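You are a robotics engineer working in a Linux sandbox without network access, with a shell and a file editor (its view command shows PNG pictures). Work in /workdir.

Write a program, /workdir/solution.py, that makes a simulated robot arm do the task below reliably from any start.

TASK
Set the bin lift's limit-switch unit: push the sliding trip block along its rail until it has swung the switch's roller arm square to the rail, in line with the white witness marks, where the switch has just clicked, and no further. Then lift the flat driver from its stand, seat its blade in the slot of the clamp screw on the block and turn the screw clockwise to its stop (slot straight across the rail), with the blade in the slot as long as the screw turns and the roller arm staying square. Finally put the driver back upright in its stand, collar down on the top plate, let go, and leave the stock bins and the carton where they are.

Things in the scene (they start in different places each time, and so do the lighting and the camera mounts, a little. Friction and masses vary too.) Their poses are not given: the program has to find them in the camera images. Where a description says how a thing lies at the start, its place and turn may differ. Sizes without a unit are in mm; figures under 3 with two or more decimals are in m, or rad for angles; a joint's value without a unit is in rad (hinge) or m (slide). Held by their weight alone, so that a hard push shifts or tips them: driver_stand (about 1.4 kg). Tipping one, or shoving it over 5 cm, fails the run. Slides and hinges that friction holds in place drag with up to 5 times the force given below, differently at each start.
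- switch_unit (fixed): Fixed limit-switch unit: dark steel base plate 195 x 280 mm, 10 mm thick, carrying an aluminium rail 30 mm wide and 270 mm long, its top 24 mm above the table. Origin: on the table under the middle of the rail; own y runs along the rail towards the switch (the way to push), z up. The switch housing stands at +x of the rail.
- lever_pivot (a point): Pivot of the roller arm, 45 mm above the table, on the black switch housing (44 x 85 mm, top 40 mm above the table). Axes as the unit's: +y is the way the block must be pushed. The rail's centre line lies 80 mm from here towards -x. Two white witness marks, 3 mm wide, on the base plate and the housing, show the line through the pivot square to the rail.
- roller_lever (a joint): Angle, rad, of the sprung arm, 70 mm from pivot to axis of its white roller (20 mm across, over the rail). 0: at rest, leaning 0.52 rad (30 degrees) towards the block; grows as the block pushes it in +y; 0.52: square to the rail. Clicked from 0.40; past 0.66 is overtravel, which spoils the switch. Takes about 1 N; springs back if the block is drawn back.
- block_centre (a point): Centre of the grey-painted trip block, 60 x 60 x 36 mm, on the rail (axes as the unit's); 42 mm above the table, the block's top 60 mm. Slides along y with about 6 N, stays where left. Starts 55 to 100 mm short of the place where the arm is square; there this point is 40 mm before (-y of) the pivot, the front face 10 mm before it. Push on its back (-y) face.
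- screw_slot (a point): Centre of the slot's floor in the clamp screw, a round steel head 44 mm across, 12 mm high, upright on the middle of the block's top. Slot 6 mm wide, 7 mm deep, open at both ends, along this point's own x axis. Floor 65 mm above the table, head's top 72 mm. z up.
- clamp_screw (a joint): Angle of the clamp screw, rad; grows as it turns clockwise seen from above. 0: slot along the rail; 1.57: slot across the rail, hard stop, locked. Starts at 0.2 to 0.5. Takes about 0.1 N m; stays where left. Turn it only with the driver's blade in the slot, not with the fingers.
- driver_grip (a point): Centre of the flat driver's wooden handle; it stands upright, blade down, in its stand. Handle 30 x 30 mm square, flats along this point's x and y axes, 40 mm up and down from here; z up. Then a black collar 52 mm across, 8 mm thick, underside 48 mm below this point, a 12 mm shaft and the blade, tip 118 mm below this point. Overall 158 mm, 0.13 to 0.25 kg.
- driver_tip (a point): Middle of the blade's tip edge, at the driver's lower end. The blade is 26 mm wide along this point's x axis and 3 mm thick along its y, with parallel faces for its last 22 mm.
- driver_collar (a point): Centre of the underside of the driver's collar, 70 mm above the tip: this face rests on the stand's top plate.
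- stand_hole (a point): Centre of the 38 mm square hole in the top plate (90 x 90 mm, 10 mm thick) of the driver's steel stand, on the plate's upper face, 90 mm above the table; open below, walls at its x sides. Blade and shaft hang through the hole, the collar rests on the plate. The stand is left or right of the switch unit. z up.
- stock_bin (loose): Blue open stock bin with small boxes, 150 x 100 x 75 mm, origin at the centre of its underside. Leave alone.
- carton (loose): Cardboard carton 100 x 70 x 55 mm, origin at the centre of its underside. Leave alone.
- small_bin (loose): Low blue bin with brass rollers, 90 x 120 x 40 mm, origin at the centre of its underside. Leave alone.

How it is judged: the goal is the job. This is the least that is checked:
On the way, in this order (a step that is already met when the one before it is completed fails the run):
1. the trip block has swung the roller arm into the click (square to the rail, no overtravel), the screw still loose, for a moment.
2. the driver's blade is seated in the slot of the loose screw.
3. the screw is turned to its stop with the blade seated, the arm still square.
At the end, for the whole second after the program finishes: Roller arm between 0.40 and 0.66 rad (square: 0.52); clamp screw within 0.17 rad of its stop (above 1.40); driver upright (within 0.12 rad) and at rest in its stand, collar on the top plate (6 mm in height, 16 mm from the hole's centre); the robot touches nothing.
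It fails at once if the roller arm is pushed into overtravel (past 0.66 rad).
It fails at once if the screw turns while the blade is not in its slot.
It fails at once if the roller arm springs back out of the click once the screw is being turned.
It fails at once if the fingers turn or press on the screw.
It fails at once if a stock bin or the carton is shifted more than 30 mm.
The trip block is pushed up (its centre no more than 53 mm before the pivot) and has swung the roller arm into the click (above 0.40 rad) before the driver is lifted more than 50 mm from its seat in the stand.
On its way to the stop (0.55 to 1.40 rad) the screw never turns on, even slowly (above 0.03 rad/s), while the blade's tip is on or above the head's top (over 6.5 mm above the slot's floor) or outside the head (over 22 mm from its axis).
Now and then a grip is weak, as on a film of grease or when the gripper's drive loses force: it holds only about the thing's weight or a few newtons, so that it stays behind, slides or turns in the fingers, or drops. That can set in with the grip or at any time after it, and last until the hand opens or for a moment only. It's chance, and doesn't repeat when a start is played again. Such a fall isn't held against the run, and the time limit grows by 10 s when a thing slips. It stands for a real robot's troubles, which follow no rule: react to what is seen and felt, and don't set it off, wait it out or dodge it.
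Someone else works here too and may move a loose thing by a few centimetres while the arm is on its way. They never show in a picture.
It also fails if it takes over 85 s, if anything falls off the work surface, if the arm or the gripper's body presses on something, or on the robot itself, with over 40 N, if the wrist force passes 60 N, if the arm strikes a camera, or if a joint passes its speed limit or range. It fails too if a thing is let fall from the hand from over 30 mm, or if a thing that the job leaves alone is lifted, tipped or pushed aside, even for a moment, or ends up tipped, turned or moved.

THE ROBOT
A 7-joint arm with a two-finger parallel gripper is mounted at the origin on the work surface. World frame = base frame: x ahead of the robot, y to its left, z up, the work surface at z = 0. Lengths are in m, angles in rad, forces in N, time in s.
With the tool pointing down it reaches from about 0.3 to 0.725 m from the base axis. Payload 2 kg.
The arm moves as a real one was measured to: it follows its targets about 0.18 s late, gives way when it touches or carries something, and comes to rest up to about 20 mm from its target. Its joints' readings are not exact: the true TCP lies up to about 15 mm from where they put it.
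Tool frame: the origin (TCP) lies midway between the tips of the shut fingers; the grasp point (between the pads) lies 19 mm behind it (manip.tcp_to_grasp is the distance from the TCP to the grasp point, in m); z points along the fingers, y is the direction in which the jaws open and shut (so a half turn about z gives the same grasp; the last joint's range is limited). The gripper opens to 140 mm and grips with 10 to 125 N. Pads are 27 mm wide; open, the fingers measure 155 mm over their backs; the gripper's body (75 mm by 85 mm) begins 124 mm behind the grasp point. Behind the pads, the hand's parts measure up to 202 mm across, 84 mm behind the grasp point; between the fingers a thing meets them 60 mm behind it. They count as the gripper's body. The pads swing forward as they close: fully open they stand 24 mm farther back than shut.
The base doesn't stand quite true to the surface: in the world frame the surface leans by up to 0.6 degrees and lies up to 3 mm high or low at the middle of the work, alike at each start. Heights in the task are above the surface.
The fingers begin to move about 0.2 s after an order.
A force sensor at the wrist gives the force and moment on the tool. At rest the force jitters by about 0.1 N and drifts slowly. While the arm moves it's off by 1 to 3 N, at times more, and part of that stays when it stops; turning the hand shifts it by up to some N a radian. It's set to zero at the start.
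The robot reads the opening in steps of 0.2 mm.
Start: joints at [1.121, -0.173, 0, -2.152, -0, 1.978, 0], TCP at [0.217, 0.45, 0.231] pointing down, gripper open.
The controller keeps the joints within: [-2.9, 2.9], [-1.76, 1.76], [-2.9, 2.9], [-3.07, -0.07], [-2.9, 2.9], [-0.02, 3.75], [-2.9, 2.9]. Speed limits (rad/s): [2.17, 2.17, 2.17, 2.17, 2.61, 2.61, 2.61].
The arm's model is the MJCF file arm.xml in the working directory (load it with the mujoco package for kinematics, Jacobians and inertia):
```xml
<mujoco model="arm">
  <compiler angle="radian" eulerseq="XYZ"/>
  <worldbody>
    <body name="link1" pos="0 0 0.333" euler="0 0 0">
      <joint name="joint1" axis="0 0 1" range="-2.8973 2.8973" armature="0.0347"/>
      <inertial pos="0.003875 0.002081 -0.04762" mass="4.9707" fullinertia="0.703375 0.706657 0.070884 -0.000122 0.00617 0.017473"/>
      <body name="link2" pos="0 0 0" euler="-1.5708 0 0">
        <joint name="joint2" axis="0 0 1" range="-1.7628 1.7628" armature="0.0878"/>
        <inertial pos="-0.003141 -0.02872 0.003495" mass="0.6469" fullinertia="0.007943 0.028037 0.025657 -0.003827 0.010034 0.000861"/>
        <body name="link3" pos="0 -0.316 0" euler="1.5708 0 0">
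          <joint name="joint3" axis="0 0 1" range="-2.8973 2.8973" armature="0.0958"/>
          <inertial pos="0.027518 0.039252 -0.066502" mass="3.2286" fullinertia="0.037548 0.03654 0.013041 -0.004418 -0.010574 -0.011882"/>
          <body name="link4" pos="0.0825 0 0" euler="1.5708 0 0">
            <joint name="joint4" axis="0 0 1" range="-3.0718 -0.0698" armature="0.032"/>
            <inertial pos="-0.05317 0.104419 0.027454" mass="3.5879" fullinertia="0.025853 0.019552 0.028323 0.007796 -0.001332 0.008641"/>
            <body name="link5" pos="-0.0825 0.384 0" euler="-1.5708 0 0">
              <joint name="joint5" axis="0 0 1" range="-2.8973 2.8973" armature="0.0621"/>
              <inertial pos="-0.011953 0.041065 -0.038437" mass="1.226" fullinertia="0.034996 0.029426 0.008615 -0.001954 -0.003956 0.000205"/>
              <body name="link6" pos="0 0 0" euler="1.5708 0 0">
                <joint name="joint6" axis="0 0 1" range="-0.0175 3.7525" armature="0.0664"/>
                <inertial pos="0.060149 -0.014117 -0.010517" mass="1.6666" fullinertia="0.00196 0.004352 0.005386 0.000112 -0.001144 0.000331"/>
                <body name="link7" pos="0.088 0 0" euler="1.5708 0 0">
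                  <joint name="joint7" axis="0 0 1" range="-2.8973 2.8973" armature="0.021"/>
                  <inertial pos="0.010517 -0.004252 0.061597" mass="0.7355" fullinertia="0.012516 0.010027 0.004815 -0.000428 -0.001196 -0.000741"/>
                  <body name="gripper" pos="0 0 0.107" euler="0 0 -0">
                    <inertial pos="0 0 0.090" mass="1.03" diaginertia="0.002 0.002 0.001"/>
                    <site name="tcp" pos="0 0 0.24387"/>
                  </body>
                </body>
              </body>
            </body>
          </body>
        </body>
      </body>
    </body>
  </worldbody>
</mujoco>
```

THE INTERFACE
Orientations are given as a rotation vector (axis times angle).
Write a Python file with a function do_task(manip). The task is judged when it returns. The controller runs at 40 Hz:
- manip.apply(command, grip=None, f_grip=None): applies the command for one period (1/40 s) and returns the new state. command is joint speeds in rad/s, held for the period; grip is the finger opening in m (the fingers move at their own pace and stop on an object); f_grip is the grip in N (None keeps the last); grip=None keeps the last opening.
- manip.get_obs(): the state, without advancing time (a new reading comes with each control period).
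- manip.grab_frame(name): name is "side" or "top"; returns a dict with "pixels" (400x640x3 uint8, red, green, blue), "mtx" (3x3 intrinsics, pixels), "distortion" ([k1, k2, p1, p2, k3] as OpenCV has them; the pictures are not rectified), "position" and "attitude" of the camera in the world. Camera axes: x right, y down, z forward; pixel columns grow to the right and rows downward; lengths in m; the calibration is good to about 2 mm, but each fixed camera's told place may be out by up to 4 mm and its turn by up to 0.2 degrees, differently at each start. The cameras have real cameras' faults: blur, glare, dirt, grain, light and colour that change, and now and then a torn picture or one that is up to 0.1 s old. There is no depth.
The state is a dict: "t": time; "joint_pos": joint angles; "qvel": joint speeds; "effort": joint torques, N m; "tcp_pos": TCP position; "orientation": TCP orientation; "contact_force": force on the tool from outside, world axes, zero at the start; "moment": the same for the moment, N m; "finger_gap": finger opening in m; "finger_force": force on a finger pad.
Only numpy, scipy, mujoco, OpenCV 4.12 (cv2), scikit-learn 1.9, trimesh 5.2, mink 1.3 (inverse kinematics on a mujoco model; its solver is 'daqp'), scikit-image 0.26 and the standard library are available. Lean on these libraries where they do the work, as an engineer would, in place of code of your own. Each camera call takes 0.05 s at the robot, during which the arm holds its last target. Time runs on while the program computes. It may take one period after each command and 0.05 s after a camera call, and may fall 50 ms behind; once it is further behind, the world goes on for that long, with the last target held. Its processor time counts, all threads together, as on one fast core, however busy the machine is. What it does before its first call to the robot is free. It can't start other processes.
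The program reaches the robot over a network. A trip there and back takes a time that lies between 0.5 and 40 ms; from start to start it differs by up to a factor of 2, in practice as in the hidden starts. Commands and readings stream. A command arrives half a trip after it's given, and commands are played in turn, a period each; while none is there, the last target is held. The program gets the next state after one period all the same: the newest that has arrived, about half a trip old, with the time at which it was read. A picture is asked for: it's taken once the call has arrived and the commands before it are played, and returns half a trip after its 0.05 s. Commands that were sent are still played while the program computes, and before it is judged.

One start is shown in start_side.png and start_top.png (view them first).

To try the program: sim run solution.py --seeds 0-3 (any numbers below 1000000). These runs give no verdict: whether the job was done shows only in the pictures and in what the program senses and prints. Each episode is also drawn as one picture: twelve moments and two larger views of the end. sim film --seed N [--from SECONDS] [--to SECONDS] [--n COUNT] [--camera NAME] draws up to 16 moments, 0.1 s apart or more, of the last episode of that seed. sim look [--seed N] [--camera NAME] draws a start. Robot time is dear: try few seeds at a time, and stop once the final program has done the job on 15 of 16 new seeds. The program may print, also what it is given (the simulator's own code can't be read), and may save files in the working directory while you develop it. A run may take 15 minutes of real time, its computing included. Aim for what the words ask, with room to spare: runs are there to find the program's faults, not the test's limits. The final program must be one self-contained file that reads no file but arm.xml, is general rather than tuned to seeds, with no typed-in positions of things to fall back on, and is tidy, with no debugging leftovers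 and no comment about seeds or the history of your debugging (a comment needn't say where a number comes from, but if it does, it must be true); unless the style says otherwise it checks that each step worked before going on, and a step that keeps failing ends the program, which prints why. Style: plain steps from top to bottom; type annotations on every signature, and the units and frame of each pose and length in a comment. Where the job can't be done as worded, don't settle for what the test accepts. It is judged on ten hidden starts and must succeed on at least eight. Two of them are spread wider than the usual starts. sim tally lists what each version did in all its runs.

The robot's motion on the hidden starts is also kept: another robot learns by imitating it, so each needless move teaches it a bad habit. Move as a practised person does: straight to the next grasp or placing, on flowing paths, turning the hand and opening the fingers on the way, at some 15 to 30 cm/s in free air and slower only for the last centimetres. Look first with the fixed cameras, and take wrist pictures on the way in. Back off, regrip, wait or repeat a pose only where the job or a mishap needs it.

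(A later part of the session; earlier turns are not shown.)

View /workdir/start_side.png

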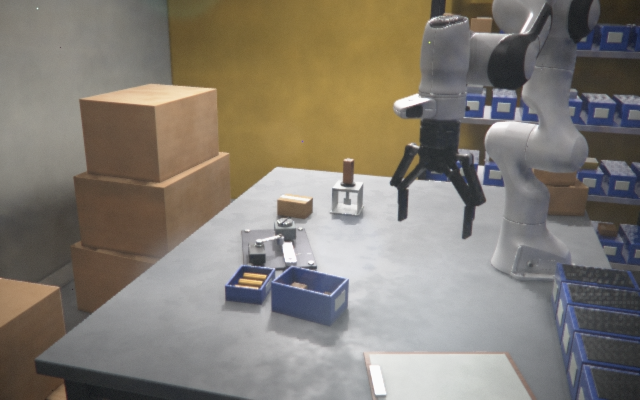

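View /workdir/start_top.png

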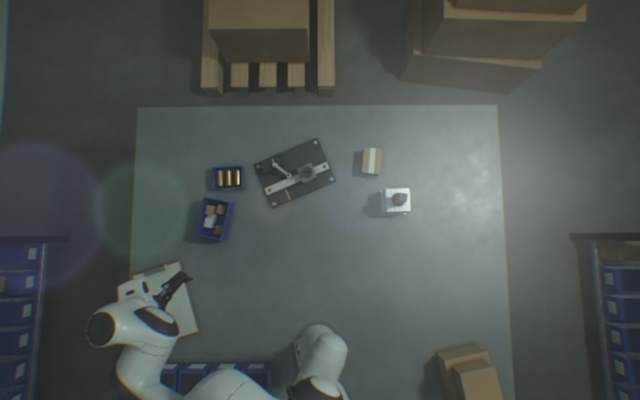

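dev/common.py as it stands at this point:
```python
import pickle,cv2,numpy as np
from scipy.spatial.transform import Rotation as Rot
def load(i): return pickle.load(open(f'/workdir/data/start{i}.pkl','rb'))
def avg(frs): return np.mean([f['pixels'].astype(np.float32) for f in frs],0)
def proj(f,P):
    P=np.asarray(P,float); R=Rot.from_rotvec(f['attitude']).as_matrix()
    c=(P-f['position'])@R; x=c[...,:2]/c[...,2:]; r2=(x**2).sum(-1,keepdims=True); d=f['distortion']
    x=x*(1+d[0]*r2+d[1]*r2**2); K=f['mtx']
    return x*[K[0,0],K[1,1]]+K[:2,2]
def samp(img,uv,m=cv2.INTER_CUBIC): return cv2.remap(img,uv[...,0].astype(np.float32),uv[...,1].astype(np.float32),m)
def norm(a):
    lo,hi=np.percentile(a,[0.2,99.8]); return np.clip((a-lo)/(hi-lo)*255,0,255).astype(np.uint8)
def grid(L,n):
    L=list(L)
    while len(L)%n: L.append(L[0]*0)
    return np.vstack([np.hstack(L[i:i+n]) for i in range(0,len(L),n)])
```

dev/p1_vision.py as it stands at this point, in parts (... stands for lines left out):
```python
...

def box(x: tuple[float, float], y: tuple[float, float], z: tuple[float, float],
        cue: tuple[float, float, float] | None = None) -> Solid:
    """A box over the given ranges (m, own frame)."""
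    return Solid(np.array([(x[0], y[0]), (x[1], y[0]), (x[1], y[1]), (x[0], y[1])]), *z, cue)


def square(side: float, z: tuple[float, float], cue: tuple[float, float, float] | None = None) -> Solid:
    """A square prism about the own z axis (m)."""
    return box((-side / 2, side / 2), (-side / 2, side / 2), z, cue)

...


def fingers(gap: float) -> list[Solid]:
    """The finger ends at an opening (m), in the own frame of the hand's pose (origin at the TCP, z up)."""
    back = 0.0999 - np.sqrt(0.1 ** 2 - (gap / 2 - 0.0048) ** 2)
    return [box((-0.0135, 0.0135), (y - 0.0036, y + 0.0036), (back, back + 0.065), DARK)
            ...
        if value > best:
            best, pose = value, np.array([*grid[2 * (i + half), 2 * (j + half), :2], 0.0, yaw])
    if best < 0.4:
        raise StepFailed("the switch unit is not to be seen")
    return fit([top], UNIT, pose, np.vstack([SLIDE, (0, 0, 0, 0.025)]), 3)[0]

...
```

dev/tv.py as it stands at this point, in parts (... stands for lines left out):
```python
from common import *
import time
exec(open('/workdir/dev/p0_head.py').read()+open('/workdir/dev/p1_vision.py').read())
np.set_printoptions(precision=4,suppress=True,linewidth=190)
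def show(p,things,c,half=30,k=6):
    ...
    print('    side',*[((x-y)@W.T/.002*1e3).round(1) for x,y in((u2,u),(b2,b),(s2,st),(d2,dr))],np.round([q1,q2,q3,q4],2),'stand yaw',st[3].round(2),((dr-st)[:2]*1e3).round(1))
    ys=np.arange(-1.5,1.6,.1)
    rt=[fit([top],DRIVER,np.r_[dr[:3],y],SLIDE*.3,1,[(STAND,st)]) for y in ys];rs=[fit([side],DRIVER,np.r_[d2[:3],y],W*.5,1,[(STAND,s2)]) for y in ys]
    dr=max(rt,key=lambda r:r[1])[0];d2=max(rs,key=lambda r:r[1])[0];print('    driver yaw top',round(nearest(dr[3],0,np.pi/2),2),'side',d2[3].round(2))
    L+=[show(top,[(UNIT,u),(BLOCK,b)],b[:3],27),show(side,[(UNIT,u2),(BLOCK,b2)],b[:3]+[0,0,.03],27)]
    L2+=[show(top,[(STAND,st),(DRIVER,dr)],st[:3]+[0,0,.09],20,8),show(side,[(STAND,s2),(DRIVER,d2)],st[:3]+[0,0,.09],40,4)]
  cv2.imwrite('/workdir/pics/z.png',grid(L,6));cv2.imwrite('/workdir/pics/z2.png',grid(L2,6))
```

```bash
cd /workdir; cat > dev/p1_vision.py <<'E'
# ---------------------------------------------------------------- shapes

Range = tuple[float, float]


@dataclass
class Solid:
    """A convex prism. Solids of a higher layer are drawn over those of a lower one."""
    rings: Array  # (2, n, 3): corners of the bottom and of the top face, anticlockwise from above; m
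    layer: int
    shade: float  # rough brightness; the table's is 1


def box(x: Range, y: Range, z: Range, layer: int, shade: float) -> Solid:
    """A box over the given ranges (m, own frame)."""
    ring = [(x[0], y[0]), (x[1], y[0]), (x[1], y[1]), (x[0], y[1])]
    return Solid(np.array([[(*corner, height) for corner in ring] for height in z]), layer, shade)


def square(side: float, z: Range, layer: int, shade: float) -> Solid:
    """A square prism about the own z axis (m)."""
    return box((-side / 2, side / 2), (-side / 2, side / 2), z, layer, shade)


def cylinder(across: float, z: Range, layer: int, shade: float, x: float = 0.0, y: float = 0.0) -> Solid:
    """An upright cylinder with its axis at x, y (m, own frame)."""
    ring = [(x + across / 2 * np.cos(a), y + across / 2 * np.sin(a)) for a in np.arange(24) * np.pi / 12]
    return Solid(np.array([[(*corner, height) for corner in ring] for height in z]), layer, shade)


def at(shape: list[Solid], pose: Array) -> list[Solid]:
    """A shape (own frame) set down at a pose (scene)."""
    return [Solid(placed(pose, solid.rings), solid.layer, solid.shade) for solid in shape]


PIVOT_X, PIVOT_Y = 0.080, 0.060  # m, unit's frame
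UNIT = [box((-0.070, 0.125), (-0.140, 0.140), (0.0, 0.010), 0, 0.3),  # base plate
        box((-0.015, 0.015), (-0.135, 0.135), (0.010, 0.024), 2, 1.1),  # rail
        box((0.068, 0.112), (0.030, 0.115), (0.010, 0.040), 2, 0.3),  # housing
        box((-0.068, -0.020), (PIVOT_Y - 0.0015, PIVOT_Y + 0.0015), (0.010, 0.0105), 1, 1.5),  # witness mark
        *[cylinder(0.015, (0.010, 0.013), 1, 1.0, x, y) for x in (-0.055, 0.108) for y in (-0.125, 0.125)]]
LEVER = [cylinder(0.020, (0.028, 0.048), 4, 1.4, x=-0.070),
         box((-0.070, 0.0), (-0.005, 0.005), (0.048, 0.053), 5, 1.1),
         cylinder(0.022, (0.040, 0.054), 6, 1.1)]
BLOCK = [square(0.060, (0.022, 0.060), 3, 0.8), cylinder(0.044, (0.060, 0.072), 7, 0.8)]
SLOT = [box((-0.0215, 0.0215), (-0.003, 0.003), (0.0715, 0.072), 8, 0.3)]
STAND = [square(0.100, (0.0, 0.006), 10, 0.6), square(0.090, (0.080, 0.090), 12, 0.8),
         box((-0.045, -0.039), (-0.045, 0.045), (0.006, 0.080), 11, 0.7),
         box((0.039, 0.045), (-0.045, 0.045), (0.006, 0.080), 11, 0.7)]
DRIVER = [box((-0.013, 0.013), (-0.0015, 0.0015), (0.0, 0.024), 11, 0.7),  # origin at the blade's tip
          cylinder(0.012, (0.024, 0.070), 11, 0.7), cylinder(0.052, (0.070, 0.078), 13, 0.2),
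          square(0.029, (0.078, 0.158), 14, 0.7), cylinder(0.016, (0.158, 0.1585), 15, 0.3)]


def fingers(gap: float) -> list[Solid]:
    """The finger ends at an opening (m), in the own frame of the hand's pose (origin at the TCP, z up)."""
    back = 0.0999 - np.sqrt(0.1 ** 2 - (gap / 2 - 0.0048) ** 2)
    return [box((-0.0135, 0.0135), tuple(sorted((side * gap / 2, side * (gap / 2 + thick)))),
                (back + low, back + high), 14, 0.2)
            for side in (-1, 1) for thick, low, high in ((0.0072, 0.0, 0.036), (0.013, 0.036, 0.066))]


# ---------------------------------------------------------------- seeing

class Picture:
    FINE = 4

    def __init__(self, frames: list[dict], shift: Array, arm: Array) -> None:
        frame = frames[0]
        self.pixels = np.mean([f["pixels"] for f in frames], axis=0, dtype=np.float32)
        self.pixels /= self.pixels[::8, ::8].mean()
        self.eye = np.asarray(frame["position"])  # m, scene
        self.axes = Rotation.from_rotvec(frame["attitude"]).as_matrix()
        self.focal = np.diag(frame["mtx"])[:2]
        self.centre = frame["mtx"][:2, 2] + shift
        self.radial = np.append(np.asarray(frame["distortion"])[[4, 1, 0]], 1.0)
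        self.arm = arm
        self.blur = 0.7

    def project(self, points: Array) -> Array:
        seen = (points - self.eye) @ self.axes
        flat = seen[..., :2] / seen[..., 2:]
        return flat * np.polyval(self.radial, (flat ** 2).sum(-1, keepdims=True)) * self.focal + self.centre

    def colours(self, points: Array) -> Array:
        return cv2.remap(self.pixels, self.project(points).astype(np.float32), None, cv2.INTER_LINEAR)


class Patch:
    """The part of a picture around some solids."""
    FINE = 4

    def __init__(self, picture: Picture, solids: list[Solid], margin: int = 5) -> None:
        self.picture = picture
        points = np.vstack([solid.rings.reshape(-1, 3) for solid in solids])
        corners = picture.project(points)
        size = np.array(picture.pixels.shape[1::-1])
        self.low = np.clip(corners.min(0).astype(int) - margin, 0, size - 8)
        high = np.clip(corners.max(0).astype(int) + margin + 2, self.low + 8, size)
        self.pixels = picture.pixels[self.low[1]:high[1], self.low[0]:high[0]]
        self.rows, self.columns = self.pixels.shape[:2]
        self.index = np.arange(self.rows * self.columns).reshape(self.rows, -1).repeat(self.FINE, 0).repeat(self.FINE, 1)
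        self.free = np.ones((self.rows, self.columns), np.float32)
        for *centre, radius in picture.arm:
            depth = (centre - picture.eye) @ picture.axes[:, 2]
            if depth < (points.mean(0) - picture.eye) @ picture.axes[:, 2]:
                cv2.circle(self.free, np.round(picture.project(np.array(centre)) - self.low).astype(int),
                           int(radius / depth * picture.focal[0]), 0, -1)

    def cover(self, solids: list[Solid]) -> Array:
        eye = self.picture.eye
        corners = self.picture.project(np.concatenate([solid.rings for solid in solids], axis=1))
        corners = np.round(((corners - self.low + 0.5) * self.FINE - 0.5) * 16).astype(np.int32)
        counts = [solid.rings.shape[1] for solid in solids]
        starts = np.cumsum([0] + counts)
        firsts = np.cumsum([1] + [5 if n == 4 else 2 for n in counts]).tolist()
        labels = np.zeros(self.index.shape, np.uint8)
        for i in sorted(range(len(solids)), key=lambda i: (solids[i].layer, -np.hypot(*(solids[i].rings[0].mean(0) - eye)[:2]))):
            low, high = corners[:, starts[i]:starts[i + 1]]
            if counts[i] == 4:
                for k in range(4):
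                    face = np.array([low[k - 1], low[k], high[k], high[k - 1]])
                    if cv2.contourArea(face, True) < 0:
                        cv2.fillConvexPoly(labels, face, firsts[i] + 1 + k, shift=4)
            else:
                cv2.fillConvexPoly(labels, cv2.convexHull(np.vstack([low, high])), firsts[i] + 1, shift=4)
            cv2.fillConvexPoly(labels, high, firsts[i], shift=4)
        return labels, firsts[-1]

    def paint(self, labels: Array, colours: Array) -> Array:
        fine = np.take(colours.astype(np.float32), labels, axis=0)
        return cv2.GaussianBlur(cv2.resize(fine, (self.columns, self.rows), interpolation=cv2.INTER_AREA), (5, 5), self.picture.blur)

    def backdrop(self, labels: Array) -> Array:
        clear = (self.paint(labels, np.arange(256) > 0) < 0.02).astype(np.float32)[..., None]
        known = np.dstack([self.pixels * clear, clear])
        spread = cv2.GaussianBlur(known, (0, 0), 1.3) + 1e-3 * cv2.blur(known, (21, 21)) + 1e-9
        return np.where(clear > 0, self.pixels, spread[..., :3] / spread[..., 3:])

    def colours(self, labels, count, backdrop):
        share = np.bincount((self.index * count + labels).ravel(), minlength=self.rows * self.columns * count)
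        share = share.astype(np.float32).reshape(self.rows, self.columns, count) / self.FINE ** 2
        share = (cv2.GaussianBlur(share, (5, 5), self.picture.blur) * self.free[..., None]).reshape(-1, count)
        rest = (self.pixels * self.free[..., None]).reshape(-1, 3) - share[:, :1] * backdrop.reshape(-1, 3)
        faces = share[:, 1:]
        mean = (faces.T @ self.pixels.reshape(-1, 3) + 1e-3) / (faces.sum(0)[:, None] + 1e-3)
        colours = np.linalg.solve(faces.T @ faces + 0.3 * np.eye(count - 1), faces.T @ rest + 0.3 * mean)
        return np.vstack([(0, 0, 0, 1), np.c_[colours, np.zeros(count - 1)]])

    def error(self, labels, colours, backdrop):
        drawn = self.paint(labels, colours)
        return (self.pixels - drawn[..., :3] - drawn[..., 3:] * backdrop) * self.free[..., None]


def fit(pictures: Sequence[Picture], build: Callable[[Array], list[Solid]], start: Array, ways: Array,
        around: Sequence[Solid] = (), rounds: int = 8) -> Array:
    values = np.array(start, float)
    patches = [Patch(picture, build(values)) for picture in pictures]
    for _ in range(rounds):
        slopes, errors = [], []
        for patch in patches:
            labels, count = patch.cover([*build(values), *around])
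            backdrop = patch.backdrop(labels)
            colours = patch.colours(labels, count, backdrop)
            error = patch.error(labels, colours, backdrop)
            weight = 1 / np.sqrt(1 + (error ** 2).sum(2, keepdims=True) / 0.25 ** 2)
            errors.append((weight * error).ravel())
            either = np.array([[patch.error(patch.cover([*build(values + half * way), *around])[0], colours, backdrop)
                       for way in ways] for half in (-0.5, 0.5)])
            slopes.append((weight * (either[0] - either[1])).reshape(len(ways), -1))
        slope = np.hstack(slopes)
        step = np.linalg.solve(slope @ slope.T + 0.01 * np.eye(len(ways)), slope @ np.hstack(errors))
        values += np.clip(1.3 * step, -2, 2) @ ways
        if abs(step).max() < 0.04:
            break
    return values


def misfits(picture: Picture, choices: list[list[Solid]], around: Sequence[Solid] = ()) -> Array:
    patch = Patch(picture, sum(choices, []))
    drawn = [patch.cover([*solids, *around]) for solids in choices]
    backdrop = patch.backdrop(np.max([labels for labels, _ in drawn], axis=0))
    errors = [patch.error(labels, patch.colours(labels, count, backdrop), backdrop) for labels, count in drawn]
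    return np.log1p((np.array(errors) ** 2).sum(3) / 0.2 ** 2).sum((1, 2))


def search(picture: Picture, solids: list[Solid], reach: int) -> tuple[Array, float]:
    patch, wide = Patch(picture, solids, 3), Patch(picture, solids, 3 + reach)
    shades = np.concatenate([[1.0]] + [[s.shade] * (5 if s.rings.shape[1] == 4 else 2) for s in solids])
    match = cv2.matchTemplate(wide.pixels.max(2), patch.paint(patch.cover(solids)[0], shades), cv2.TM_CCOEFF_NORMED)
    _, value, _, place = cv2.minMaxLoc(match)
    return place + wide.low - patch.low, value


SLIDE = np.diag([0.002, 0.002, 0.0, 0.0])[:2]


def table_grid(height: float, pitch: float) -> Array:
    x, y = np.meshgrid(np.arange(0.12, 0.94, pitch), np.arange(-0.66, 0.66, pitch), indexing="ij")
    return np.dstack([x, y, np.full(x.shape, height)])


def rough_unit(top: Picture) -> Array:
    pitch, half = 0.008, 22
    grid = table_grid(0.015, pitch / 2)
    plan = cv2.blur(np.log(top.colours(grid).mean(2) + 0.1), (3, 3))[::2, ::2]
    around = np.dstack(np.mgrid[-half:half + 1, -half:half + 1]) * pitch
    best, pose = 0.0, np.zeros(4)
    for yaw in np.arange(-np.pi, np.pi, 0.06):
        x, y = np.moveaxis(around @ turned(yaw)[:2, :2], 2, 0)
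        plate = np.clip(np.minimum(0.0975 - abs(x - 0.0275), 0.140 - abs(y)) / pitch + 0.5, 0, 1)
        rail = np.clip(np.minimum(0.015 - abs(x), 0.135 - abs(y)) / pitch + 0.5, 0, 1)
        match = cv2.matchTemplate(plan, (1.3 * rail - plate).astype(np.float32), cv2.TM_CCOEFF_NORMED)
        _, value, _, (j, i) = cv2.minMaxLoc(match)
        if value > best:
            best, pose = value, np.array([*grid[2 * (i + half), 2 * (j + half), :2], 0.0, yaw])
    if best < 0.4:
        raise StepFailed("the switch unit is not to be seen")
    return pose


def rough_block(top: Picture, unit: Array) -> float:
    along = np.arange(-0.135, 0.100, 0.001)
    beside = np.array([[(x, y, 0.055) for x in (-0.026, -0.022, 0.022, 0.026)] for y in along])
    shade = top.colours(placed(unit, beside)).mean(2)
    shade = np.minimum(shade[:, :2].mean(1), shade[:, 2:].mean(1))
    return along[np.argmax(np.convolve(shade, np.ones(61), "same"))]


def find_slot(top: Picture, block: Array) -> float:
    angles = np.arange(-0.2, 1.9, 0.01)
    heading = block[3] + np.pi / 2 - angles
    along = np.c_[np.cos(heading), np.sin(heading), 0 * heading][:, None, None]
    across = np.cross((0, 0, 1), along)
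    points = (block[:3] + (0, 0, 0.070) + along * np.linspace(-0.019, 0.019, 15)
              [:, None] + across * np.linspace(-0.008, 0.008, 17)[:, None, None])
    shade = cv2.remap(top.pixels, top.project(points).astype(np.float32).reshape(len(angles), -1, 2), None,
                      cv2.INTER_LANCZOS4).mean(2).reshape(points.shape[:3])
    shade = np.log(shade.clip(0) + 0.1).mean(2)
    groove = (shade[:, :5] + shade[:, 12:]) / 2 - shade[:, 6:11]
    return angles[np.argmax(gaussian_filter1d(groove.max(1), 3))]


def woodiness(colours: Array) -> Array:
    red, green, blue = np.moveaxis(colours, -1, 0)
    return (red - green - 0.45 * abs(green - blue)) / (red + green + blue + 0.3)


def driver_candidates(top: Picture, side: Picture) -> list[Array]:
    pitch = 0.003
    grid = table_grid(0.095, pitch)
    plan = top.colours(grid)
    plan = np.log(plan / np.median(plan[::4, ::4], axis=(0, 1)) + 0.1)
    shade, tint = plan.mean(2), abs(plan[..., 2] - plan[..., 0])
    rises = []
    for angle in np.arange(16) * np.pi / 8:
        inner, outer = (np.round(r / pitch * np.array([np.cos(angle), np.sin(angle)])).astype(int) for r in (0.0215, 0.033))
        rises.append(np.roll(shade - tint, outer, (0, 1)) - np.roll(shade, inner, (0, 1)))
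    score = np.sort(rises, axis=0)[2:9].mean(0)
    out = []
    for _ in range(3):
        _, value, _, (j, i) = cv2.minMaxLoc(score)
        out.append((np.array([*grid[i, j, :2], 0.020, 0.0]), value))
        cv2.circle(score, (j, i), 10, -1, -1)
    return out
E
cat > dev/tv.py <<'E'
from common import *
import time
exec(open('/workdir/dev/p0_head.py').read()+open('/workdir/dev/p1_vision.py').read())
np.set_printoptions(precision=4,suppress=True,linewidth=190)
def show(p,solids,c,half=30,k=6):
    uv=p.project(c);g=np.stack(np.meshgrid(*[np.arange(-half*k,half*k)/k]*2),-1)+uv
    a=norm(samp(p.pixels,g)[...,::-1].clip(0)**.7).copy()
    pa=Patch(p,solids);l=samp(pa.cover(solids)[0],(g-pa.low+.5)*4-.5,cv2.INTER_NEAREST)
    e=(l!=np.roll(l,1,0))|(l!=np.roll(l,1,1));a[e]=a[e]*.5+np.array([0,127,0])
    return a
if __name__=='__main__':
  L=[];L2=[];no=np.zeros((0,4));T=time.process_time
  for s in range(16):
    d=load(s);t0=T();top=Picture(d['top'][:2],0,no);side=Picture(d['side'][:2],0,no)
    u0=rough_unit(top);b0=rough_block(top,u0)
    bu=lambda v: at(UNIT,v[:4])+at(BLOCK,moved(v[:4],y=v[4]))+at(LEVER,moved(v[:4],PIVOT_X,PIVOT_Y,yaw=.52))+at(SLOT,moved(v[:4],y=v[4],yaw=1.57-.35))
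    v=fit([top],bu,np.r_[u0,b0],np.diag([.002,.002,0,.02,.002])[[0,1,3,4]]);u=v[:4];b=moved(u,y=v[4]);t1=T()
    sl=fit([top],lambda w:at(SLOT,moved(moved(b,yaw=1.571-w[0]),y=w[1])),[.35,0],np.diag([.1,.002]),at(BLOCK,b))
    c=driver_candidates(top,side);t2=T()
    print(s,v,v-np.r_[u0,b0],round(find_slot(top,b),2),sl,np.array([x[1] for x in c]),c[0][0][:2],round(t1-t0,2),round(t2-t1,2))
    dr=c[0][0];ys=np.arange(-.75,.8,.15)
    st=np.r_[dr[:2],0,ys[misfits(top,[at(STAND,np.r_[dr[:2],0,y]) for y in ys],at(DRIVER,dr)).argmin()]]
    PL=np.vstack([SLIDE,(0,0,0,.05)])
    st=fit([top],lambda p:at(STAND,p),st,PL,at(DRIVER,dr));dr=fit([top],lambda p:at(DRIVER,p),dr,SLIDE,at(STAND,st));t3=T()
    W=np.array([np.r_[side.axes[:2,0],0,0],UP])*.002
    sh,q=search(side,bu(v),8);k=np.linalg.norm(side.eye-u[:3])/606;g=(sh*[1,-1.07]*k/.002)@W
    g=fit([side],lambda p:bu(np.r_[p,v[4]]),u+g,W,at(STAND,st+g)+at(DRIVER,dr+g))-u
    b2=fit([side],lambda p:at(BLOCK,p),b+g,W,at(UNIT,u+g)+at(LEVER,moved(u+g,PIVOT_X,PIVOT_Y,yaw=.52))+at(DRIVER,dr+g))
    t4=T();s2=fit([side],lambda p:at(STAND,p),st+g,W,at(DRIVER,dr+g));d2=fit([side],lambda p:at(DRIVER,p),dr+s2-st,W,at(STAND,s2))
    ys=np.arange(-8,8)*np.pi/16;t5=T()
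    mt=misfits(top,[at(DRIVER,np.r_[dr[:3],y]) for y in ys],at(STAND,st));ms=misfits(side,[at(DRIVER,np.r_[d2[:3],y]) for y in ys],at(STAND,s2))
    dr[3]=d2[3]=ys[(mt+ms).argmin()];t6=T()
    dr=fit([top],lambda p:at(DRIVER,p),dr,np.vstack([SLIDE,(0,0,0,.15)]),at(STAND,st));d2=fit([side],lambda p:at(DRIVER,p),d2,np.vstack([W,(0,0,0,.15)]),at(STAND,s2))
    print('    side',round(q,2),*[((x-y)@W.T/.002*1e3).round(1) for x,y in((g,0),(b2,b),(s2,st),(d2,dr))],'stand yaw',st[3].round(2),((dr-st)[:2]*1e3).round(1),'driver yaw',np.round([nearest(ys[mt.argmin()],0,np.pi/2),ys[ms.argmin()],dr[3],d2[3]],2),round(ms[(ms.argmin()+8)%16]-ms.min()),np.diff([t2,t3,t4,t5,t6,T()]).round(2))
    L+=[show(top,bu(v),b[:3]+[.03,.04,0],40,4),show(side,bu(np.r_[u+g,v[4]]),b[:3]+[0,0,.03],32,5)]
    L2+=[show(top,at(STAND,st)+at(DRIVER,dr),st[:3]+[0,0,.09],20,8),show(side,at(STAND,s2)+at(DRIVER,d2),st[:3]+[0,0,.09],40,4)]
  cv2.imwrite('/workdir/pics/z.png',grid(L,6));cv2.imwrite('/workdir/pics/z2.png',grid(L2,6))
E
OMP_NUM_THREADS=1 python dev/tv.py
```

View /workdir/pics/z.png

View /workdir/pics/z2.png

```text
0 [ 0.5394  0.068   0.      0.1731 -0.0645] [-0.0046  0.008   0.      0.0147 -0.0115] 0.52 [0.5094 0.0007] [0.2764 0.2323 0.2237] [0.225 0.552] 0.1 0.03
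    side 0.68 [ 5.8 -5.8] [ 5.  -6.4] [0.5 1.6] [16.6 -5.6] stand yaw 0.8 [1.6 2.1] driver yaw [ 0.59 -0.39  0.03  0.08] 125 [0.06 0.02 0.07 0.03 0.05]
1 [ 0.553   0.1403  0.      0.1127 -0.0454] [0.001  0.0003 0.     0.0143 0.0016] 0.38 [ 0.283  -0.0003] [0.4444 0.2193 0.1494] [0.369 0.369] 0.09 0.02
    side 0.79 [0.2 0.1] [-1.2  0.1] [-5.9 -1. ] [-0.1 -2.6] stand yaw -0.02 [ 7.4 -1.3] driver yaw [-0.39 -0.2  -0.31 -0.26] 60 [0.06 0.03 0.04 0.02 0.02]
2 [ 0.5518 -0.0329  0.     -0.309  -0.0397] [-0.0002  0.0031  0.      0.0126 -0.0047] 0.35 [0.3354 0.0011] [0.6731 0.3328 0.3322] [0.543 0.399] 0.09 0.03
    side 0.75 [-3.1 -3.2] [-3.1 -3.2] [-3.5 -5.9] [-3.7 -6.5] stand yaw -0.29 [ 0.1 -3. ] driver yaw [ 0.    0.   -0.01  0.09] 22 [0.05 0.01 0.03 0.02 0.01]
3 [ 0.4271  0.0154  0.     -0.0382 -0.0546] [ 0.0031  0.0034  0.     -0.0167 -0.0076] 0.36 [0.3658 0.0012] [0.3704 0.3204 0.275 ] [0.375 0.372] 0.06 0.02
    side 0.77 [1.2 2.5] [0.2 2.5] [-3.3  2.9] [-1.7 -1.1] stand yaw -0.23 [2.2 1.3] driver yaw [-0.2  -0.39 -0.27 -0.44] 93 [0.05 0.06 0.05 0.02 0.03]
4 [ 0.5057  0.0982  0.     -0.1141 -0.0567] [ 0.0017 -0.0018  0.      0.0275  0.0043] 0.36 [ 0.3219 -0.0005] [0.4142 0.2885 0.2492] [0.468 0.18 ] 0.07 0.03
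    side 0.7 [-4.2 -6.8] [-6.4 -7.2] [-6.5 -7.4] [ 2.8 -8.2] stand yaw 0.08 [ 0.7 -6.6] driver yaw [-0.59  0.2   0.76  0.16] 37 [0.05 0.05 0.04 0.02 0.04]
5 [ 0.4819 -0.0269  0.      0.0147 -0.0427] [ 0.0019  0.0011  0.      0.0363 -0.0037] 0.29 [0.2413 0.0005] [0.4181 0.317  0.2366] [ 0.312 -0.351] 0.07 0.03
    side 0.89 [-0.6 -1.3] [-2.7 -2.5] [-7.2 -0.2] [-1.7 -7.5] stand yaw -0.26 [5.3 0.3] driver yaw [-0.2   0.39 -0.16 -0.1 ] 24 [0.04 0.05 0.04 0.02 0.03]
6 [ 0.5216 -0.0129  0.      0.3087 -0.0552] [ 0.0016 -0.0009  0.      0.0303  0.0018] 0.24 [0.1783 0.0003] [0.4683 0.4617 0.3526] [0.213 0.546] 0.08 0.03
    side 0.88 [-2.1  0.5] [-1.9  0.8] [-7.4  9.9] [ 8.  -1.5] stand yaw 0.78 [0.9 2.5] driver yaw [ 0.59 -0.2  -0.02  0.01] 79 [0.06 0.04 0.07 0.03 0.05]
7 [ 0.5868 -0.0436  0.     -0.4137 -0.0582] [ 0.0028  0.0004  0.      0.0279 -0.0042] 0.35 [0.3174 0.0013] [0.3844 0.3313 0.2905] [0.414 0.231] 0.11 0.02
    side 0.68 [-5.3  0.1] [-6.9  0.1] [-1.9 -3.6] [-6.8 -2.8] stand yaw 0.19 [-5.   0.2] driver yaw [0.59 0.59 0.7  0.55] 84 [0.05 0.04 0.04 0.02 0.02]
8 [ 0.5689  0.122   0.     -0.0181 -0.0696] [ 0.0009 -0.002   0.      0.0035  0.0054] 0.34 [ 0.3293 -0.0002] [0.5872 0.4302 0.4078] [ 0.414 -0.444] 0.09 0.02
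    side 0.73 [3.7 1.7] [2.7 1.3] [-0.7  2.4] [4.1 4.4] stand yaw -0.09 [4.5 0.6] driver yaw [-0.2  -0.2  -0.27 -0.25] 50 [0.05 0.05 0.04 0.02 0.02]
9 [ 0.594   0.0626  0.     -0.0337 -0.0388] [ 0.002   0.0026  0.     -0.0121 -0.0038] 0.44 [0.3222 0.0009] [0.3995 0.245  0.2324] [ 0.474 -0.258] 0.08 0.03
    side 0.89 [  1.  -10.6] [ -0.4 -10.8] [ -1.7 -10.4] [-1.5 -9.6] stand yaw 0.24 [1.3 2.1] driver yaw [0.2  0.2  0.09 0.16] 4 [0.04 0.06 0.02 0.02 0.02]
10 [ 0.5149 -0.0909  0.     -0.6967 -0.0648] [ 0.0029  0.0011  0.     -0.0152 -0.0028] 0.29 [0.3687 0.    ] [0.4695 0.3877 0.3181] [0.399 0.459] 0.08 0.03
    side 0.78 [ 0.6 -6.2] [-1.1 -5.8] [  0.5 -10.5] [ 3.8 -9.9] stand yaw 0.28 [2.  0.4] driver yaw [ 0.    0.   -0.   -0.08] 87 [0.05 0.04 0.04 0.02 0.04]
11 [ 0.4789 -0.0849  0.     -0.3552 -0.0517] [-0.0011 -0.0009  0.      0.0264  0.0033] 0.27 [0.2693 0.0004] [0.2133 0.1967 0.1342] [ 0.381 -0.435] 0.09 0.02
    side 0.77 [-8.5  0.6] [-10.1   0.3] [-9.3  0.1] [-7.2 -2.2] stand yaw -0.25 [ 4.5 -0.3] driver yaw [-0.2  -1.18 -1.74 -1.55] 37 [0.04 0.03 0.03 0.02 0.02]
12 [ 0.6182 -0.0568  0.     -0.2874 -0.0363] [ 0.0022 -0.0048  0.      0.0342  0.0067] 0.42 [ 0.4229 -0.0002] [0.4684 0.309  0.2671] [0.522 0.435] 0.11 0.02
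    side 0.53 [-4.6  2.5] [-5.5  2.8] [-2.2  4.4] [-3.1 -1.6] stand yaw -0.23 [-3.7  1.7] driver yaw [ 0.    0.   -0.04 -0.06] 77 [0.04 0.08 0.05 0.02 0.02]
13 [ 0.5738 -0.0852  0.     -0.1547 -0.0375] [-0.0022 -0.0012  0.     -0.0131 -0.0005] 0.19 [0.1958 0.0013] [0.2768 0.1886 0.1882] [0.498 0.423] 0.06 0.02
    side 0.85 [ 4.2 -0.3] [ 2.9 -1.8] [ 3.9 -3.2] [ 1.9 -5.8] stand yaw -0.3 [-0.  -6.8] driver yaw [-0.2  -0.2  -0.21 -0.14] 32 [0.05 0.05 0.03 0.02 0.03]
14 [ 0.657  -0.0467  0.      0.4067 -0.0771] [ 0.001  -0.0027  0.      0.0083  0.0059] 0.24 [0.2484 0.0001] [0.4886 0.2158 0.1891] [ 0.528 -0.231] 0.08 0.02
    side 0.66 [-4.4  3.1] [-3.7  4. ] [-4.3  3. ] [-6.5  2.2] stand yaw 0.13 [-3.1  1.7] driver yaw [ 0.    0.   -0.07  0.07] 74 [0.04 0.04 0.01 0.02 0.02]
15 [ 0.4939 -0.0384  0.     -0.8197 -0.0452] [-0.0021 -0.0024  0.     -0.0182  0.0018] 0.32 [0.3597 0.0006] [0.5243 0.31   0.2088] [ 0.402 -0.399] 0.06 0.02
    side 0.69 [ 2.7 -2. ] [ 2.  -2.2] [ 2.8 -2.1] [ 0.7 -2.1] stand yaw -0.09 [-2.9  0.5] driver yaw [-0.2   0.    0.01  0.03] 38 [0.04 0.06 0.01 0.02 0.02]
```

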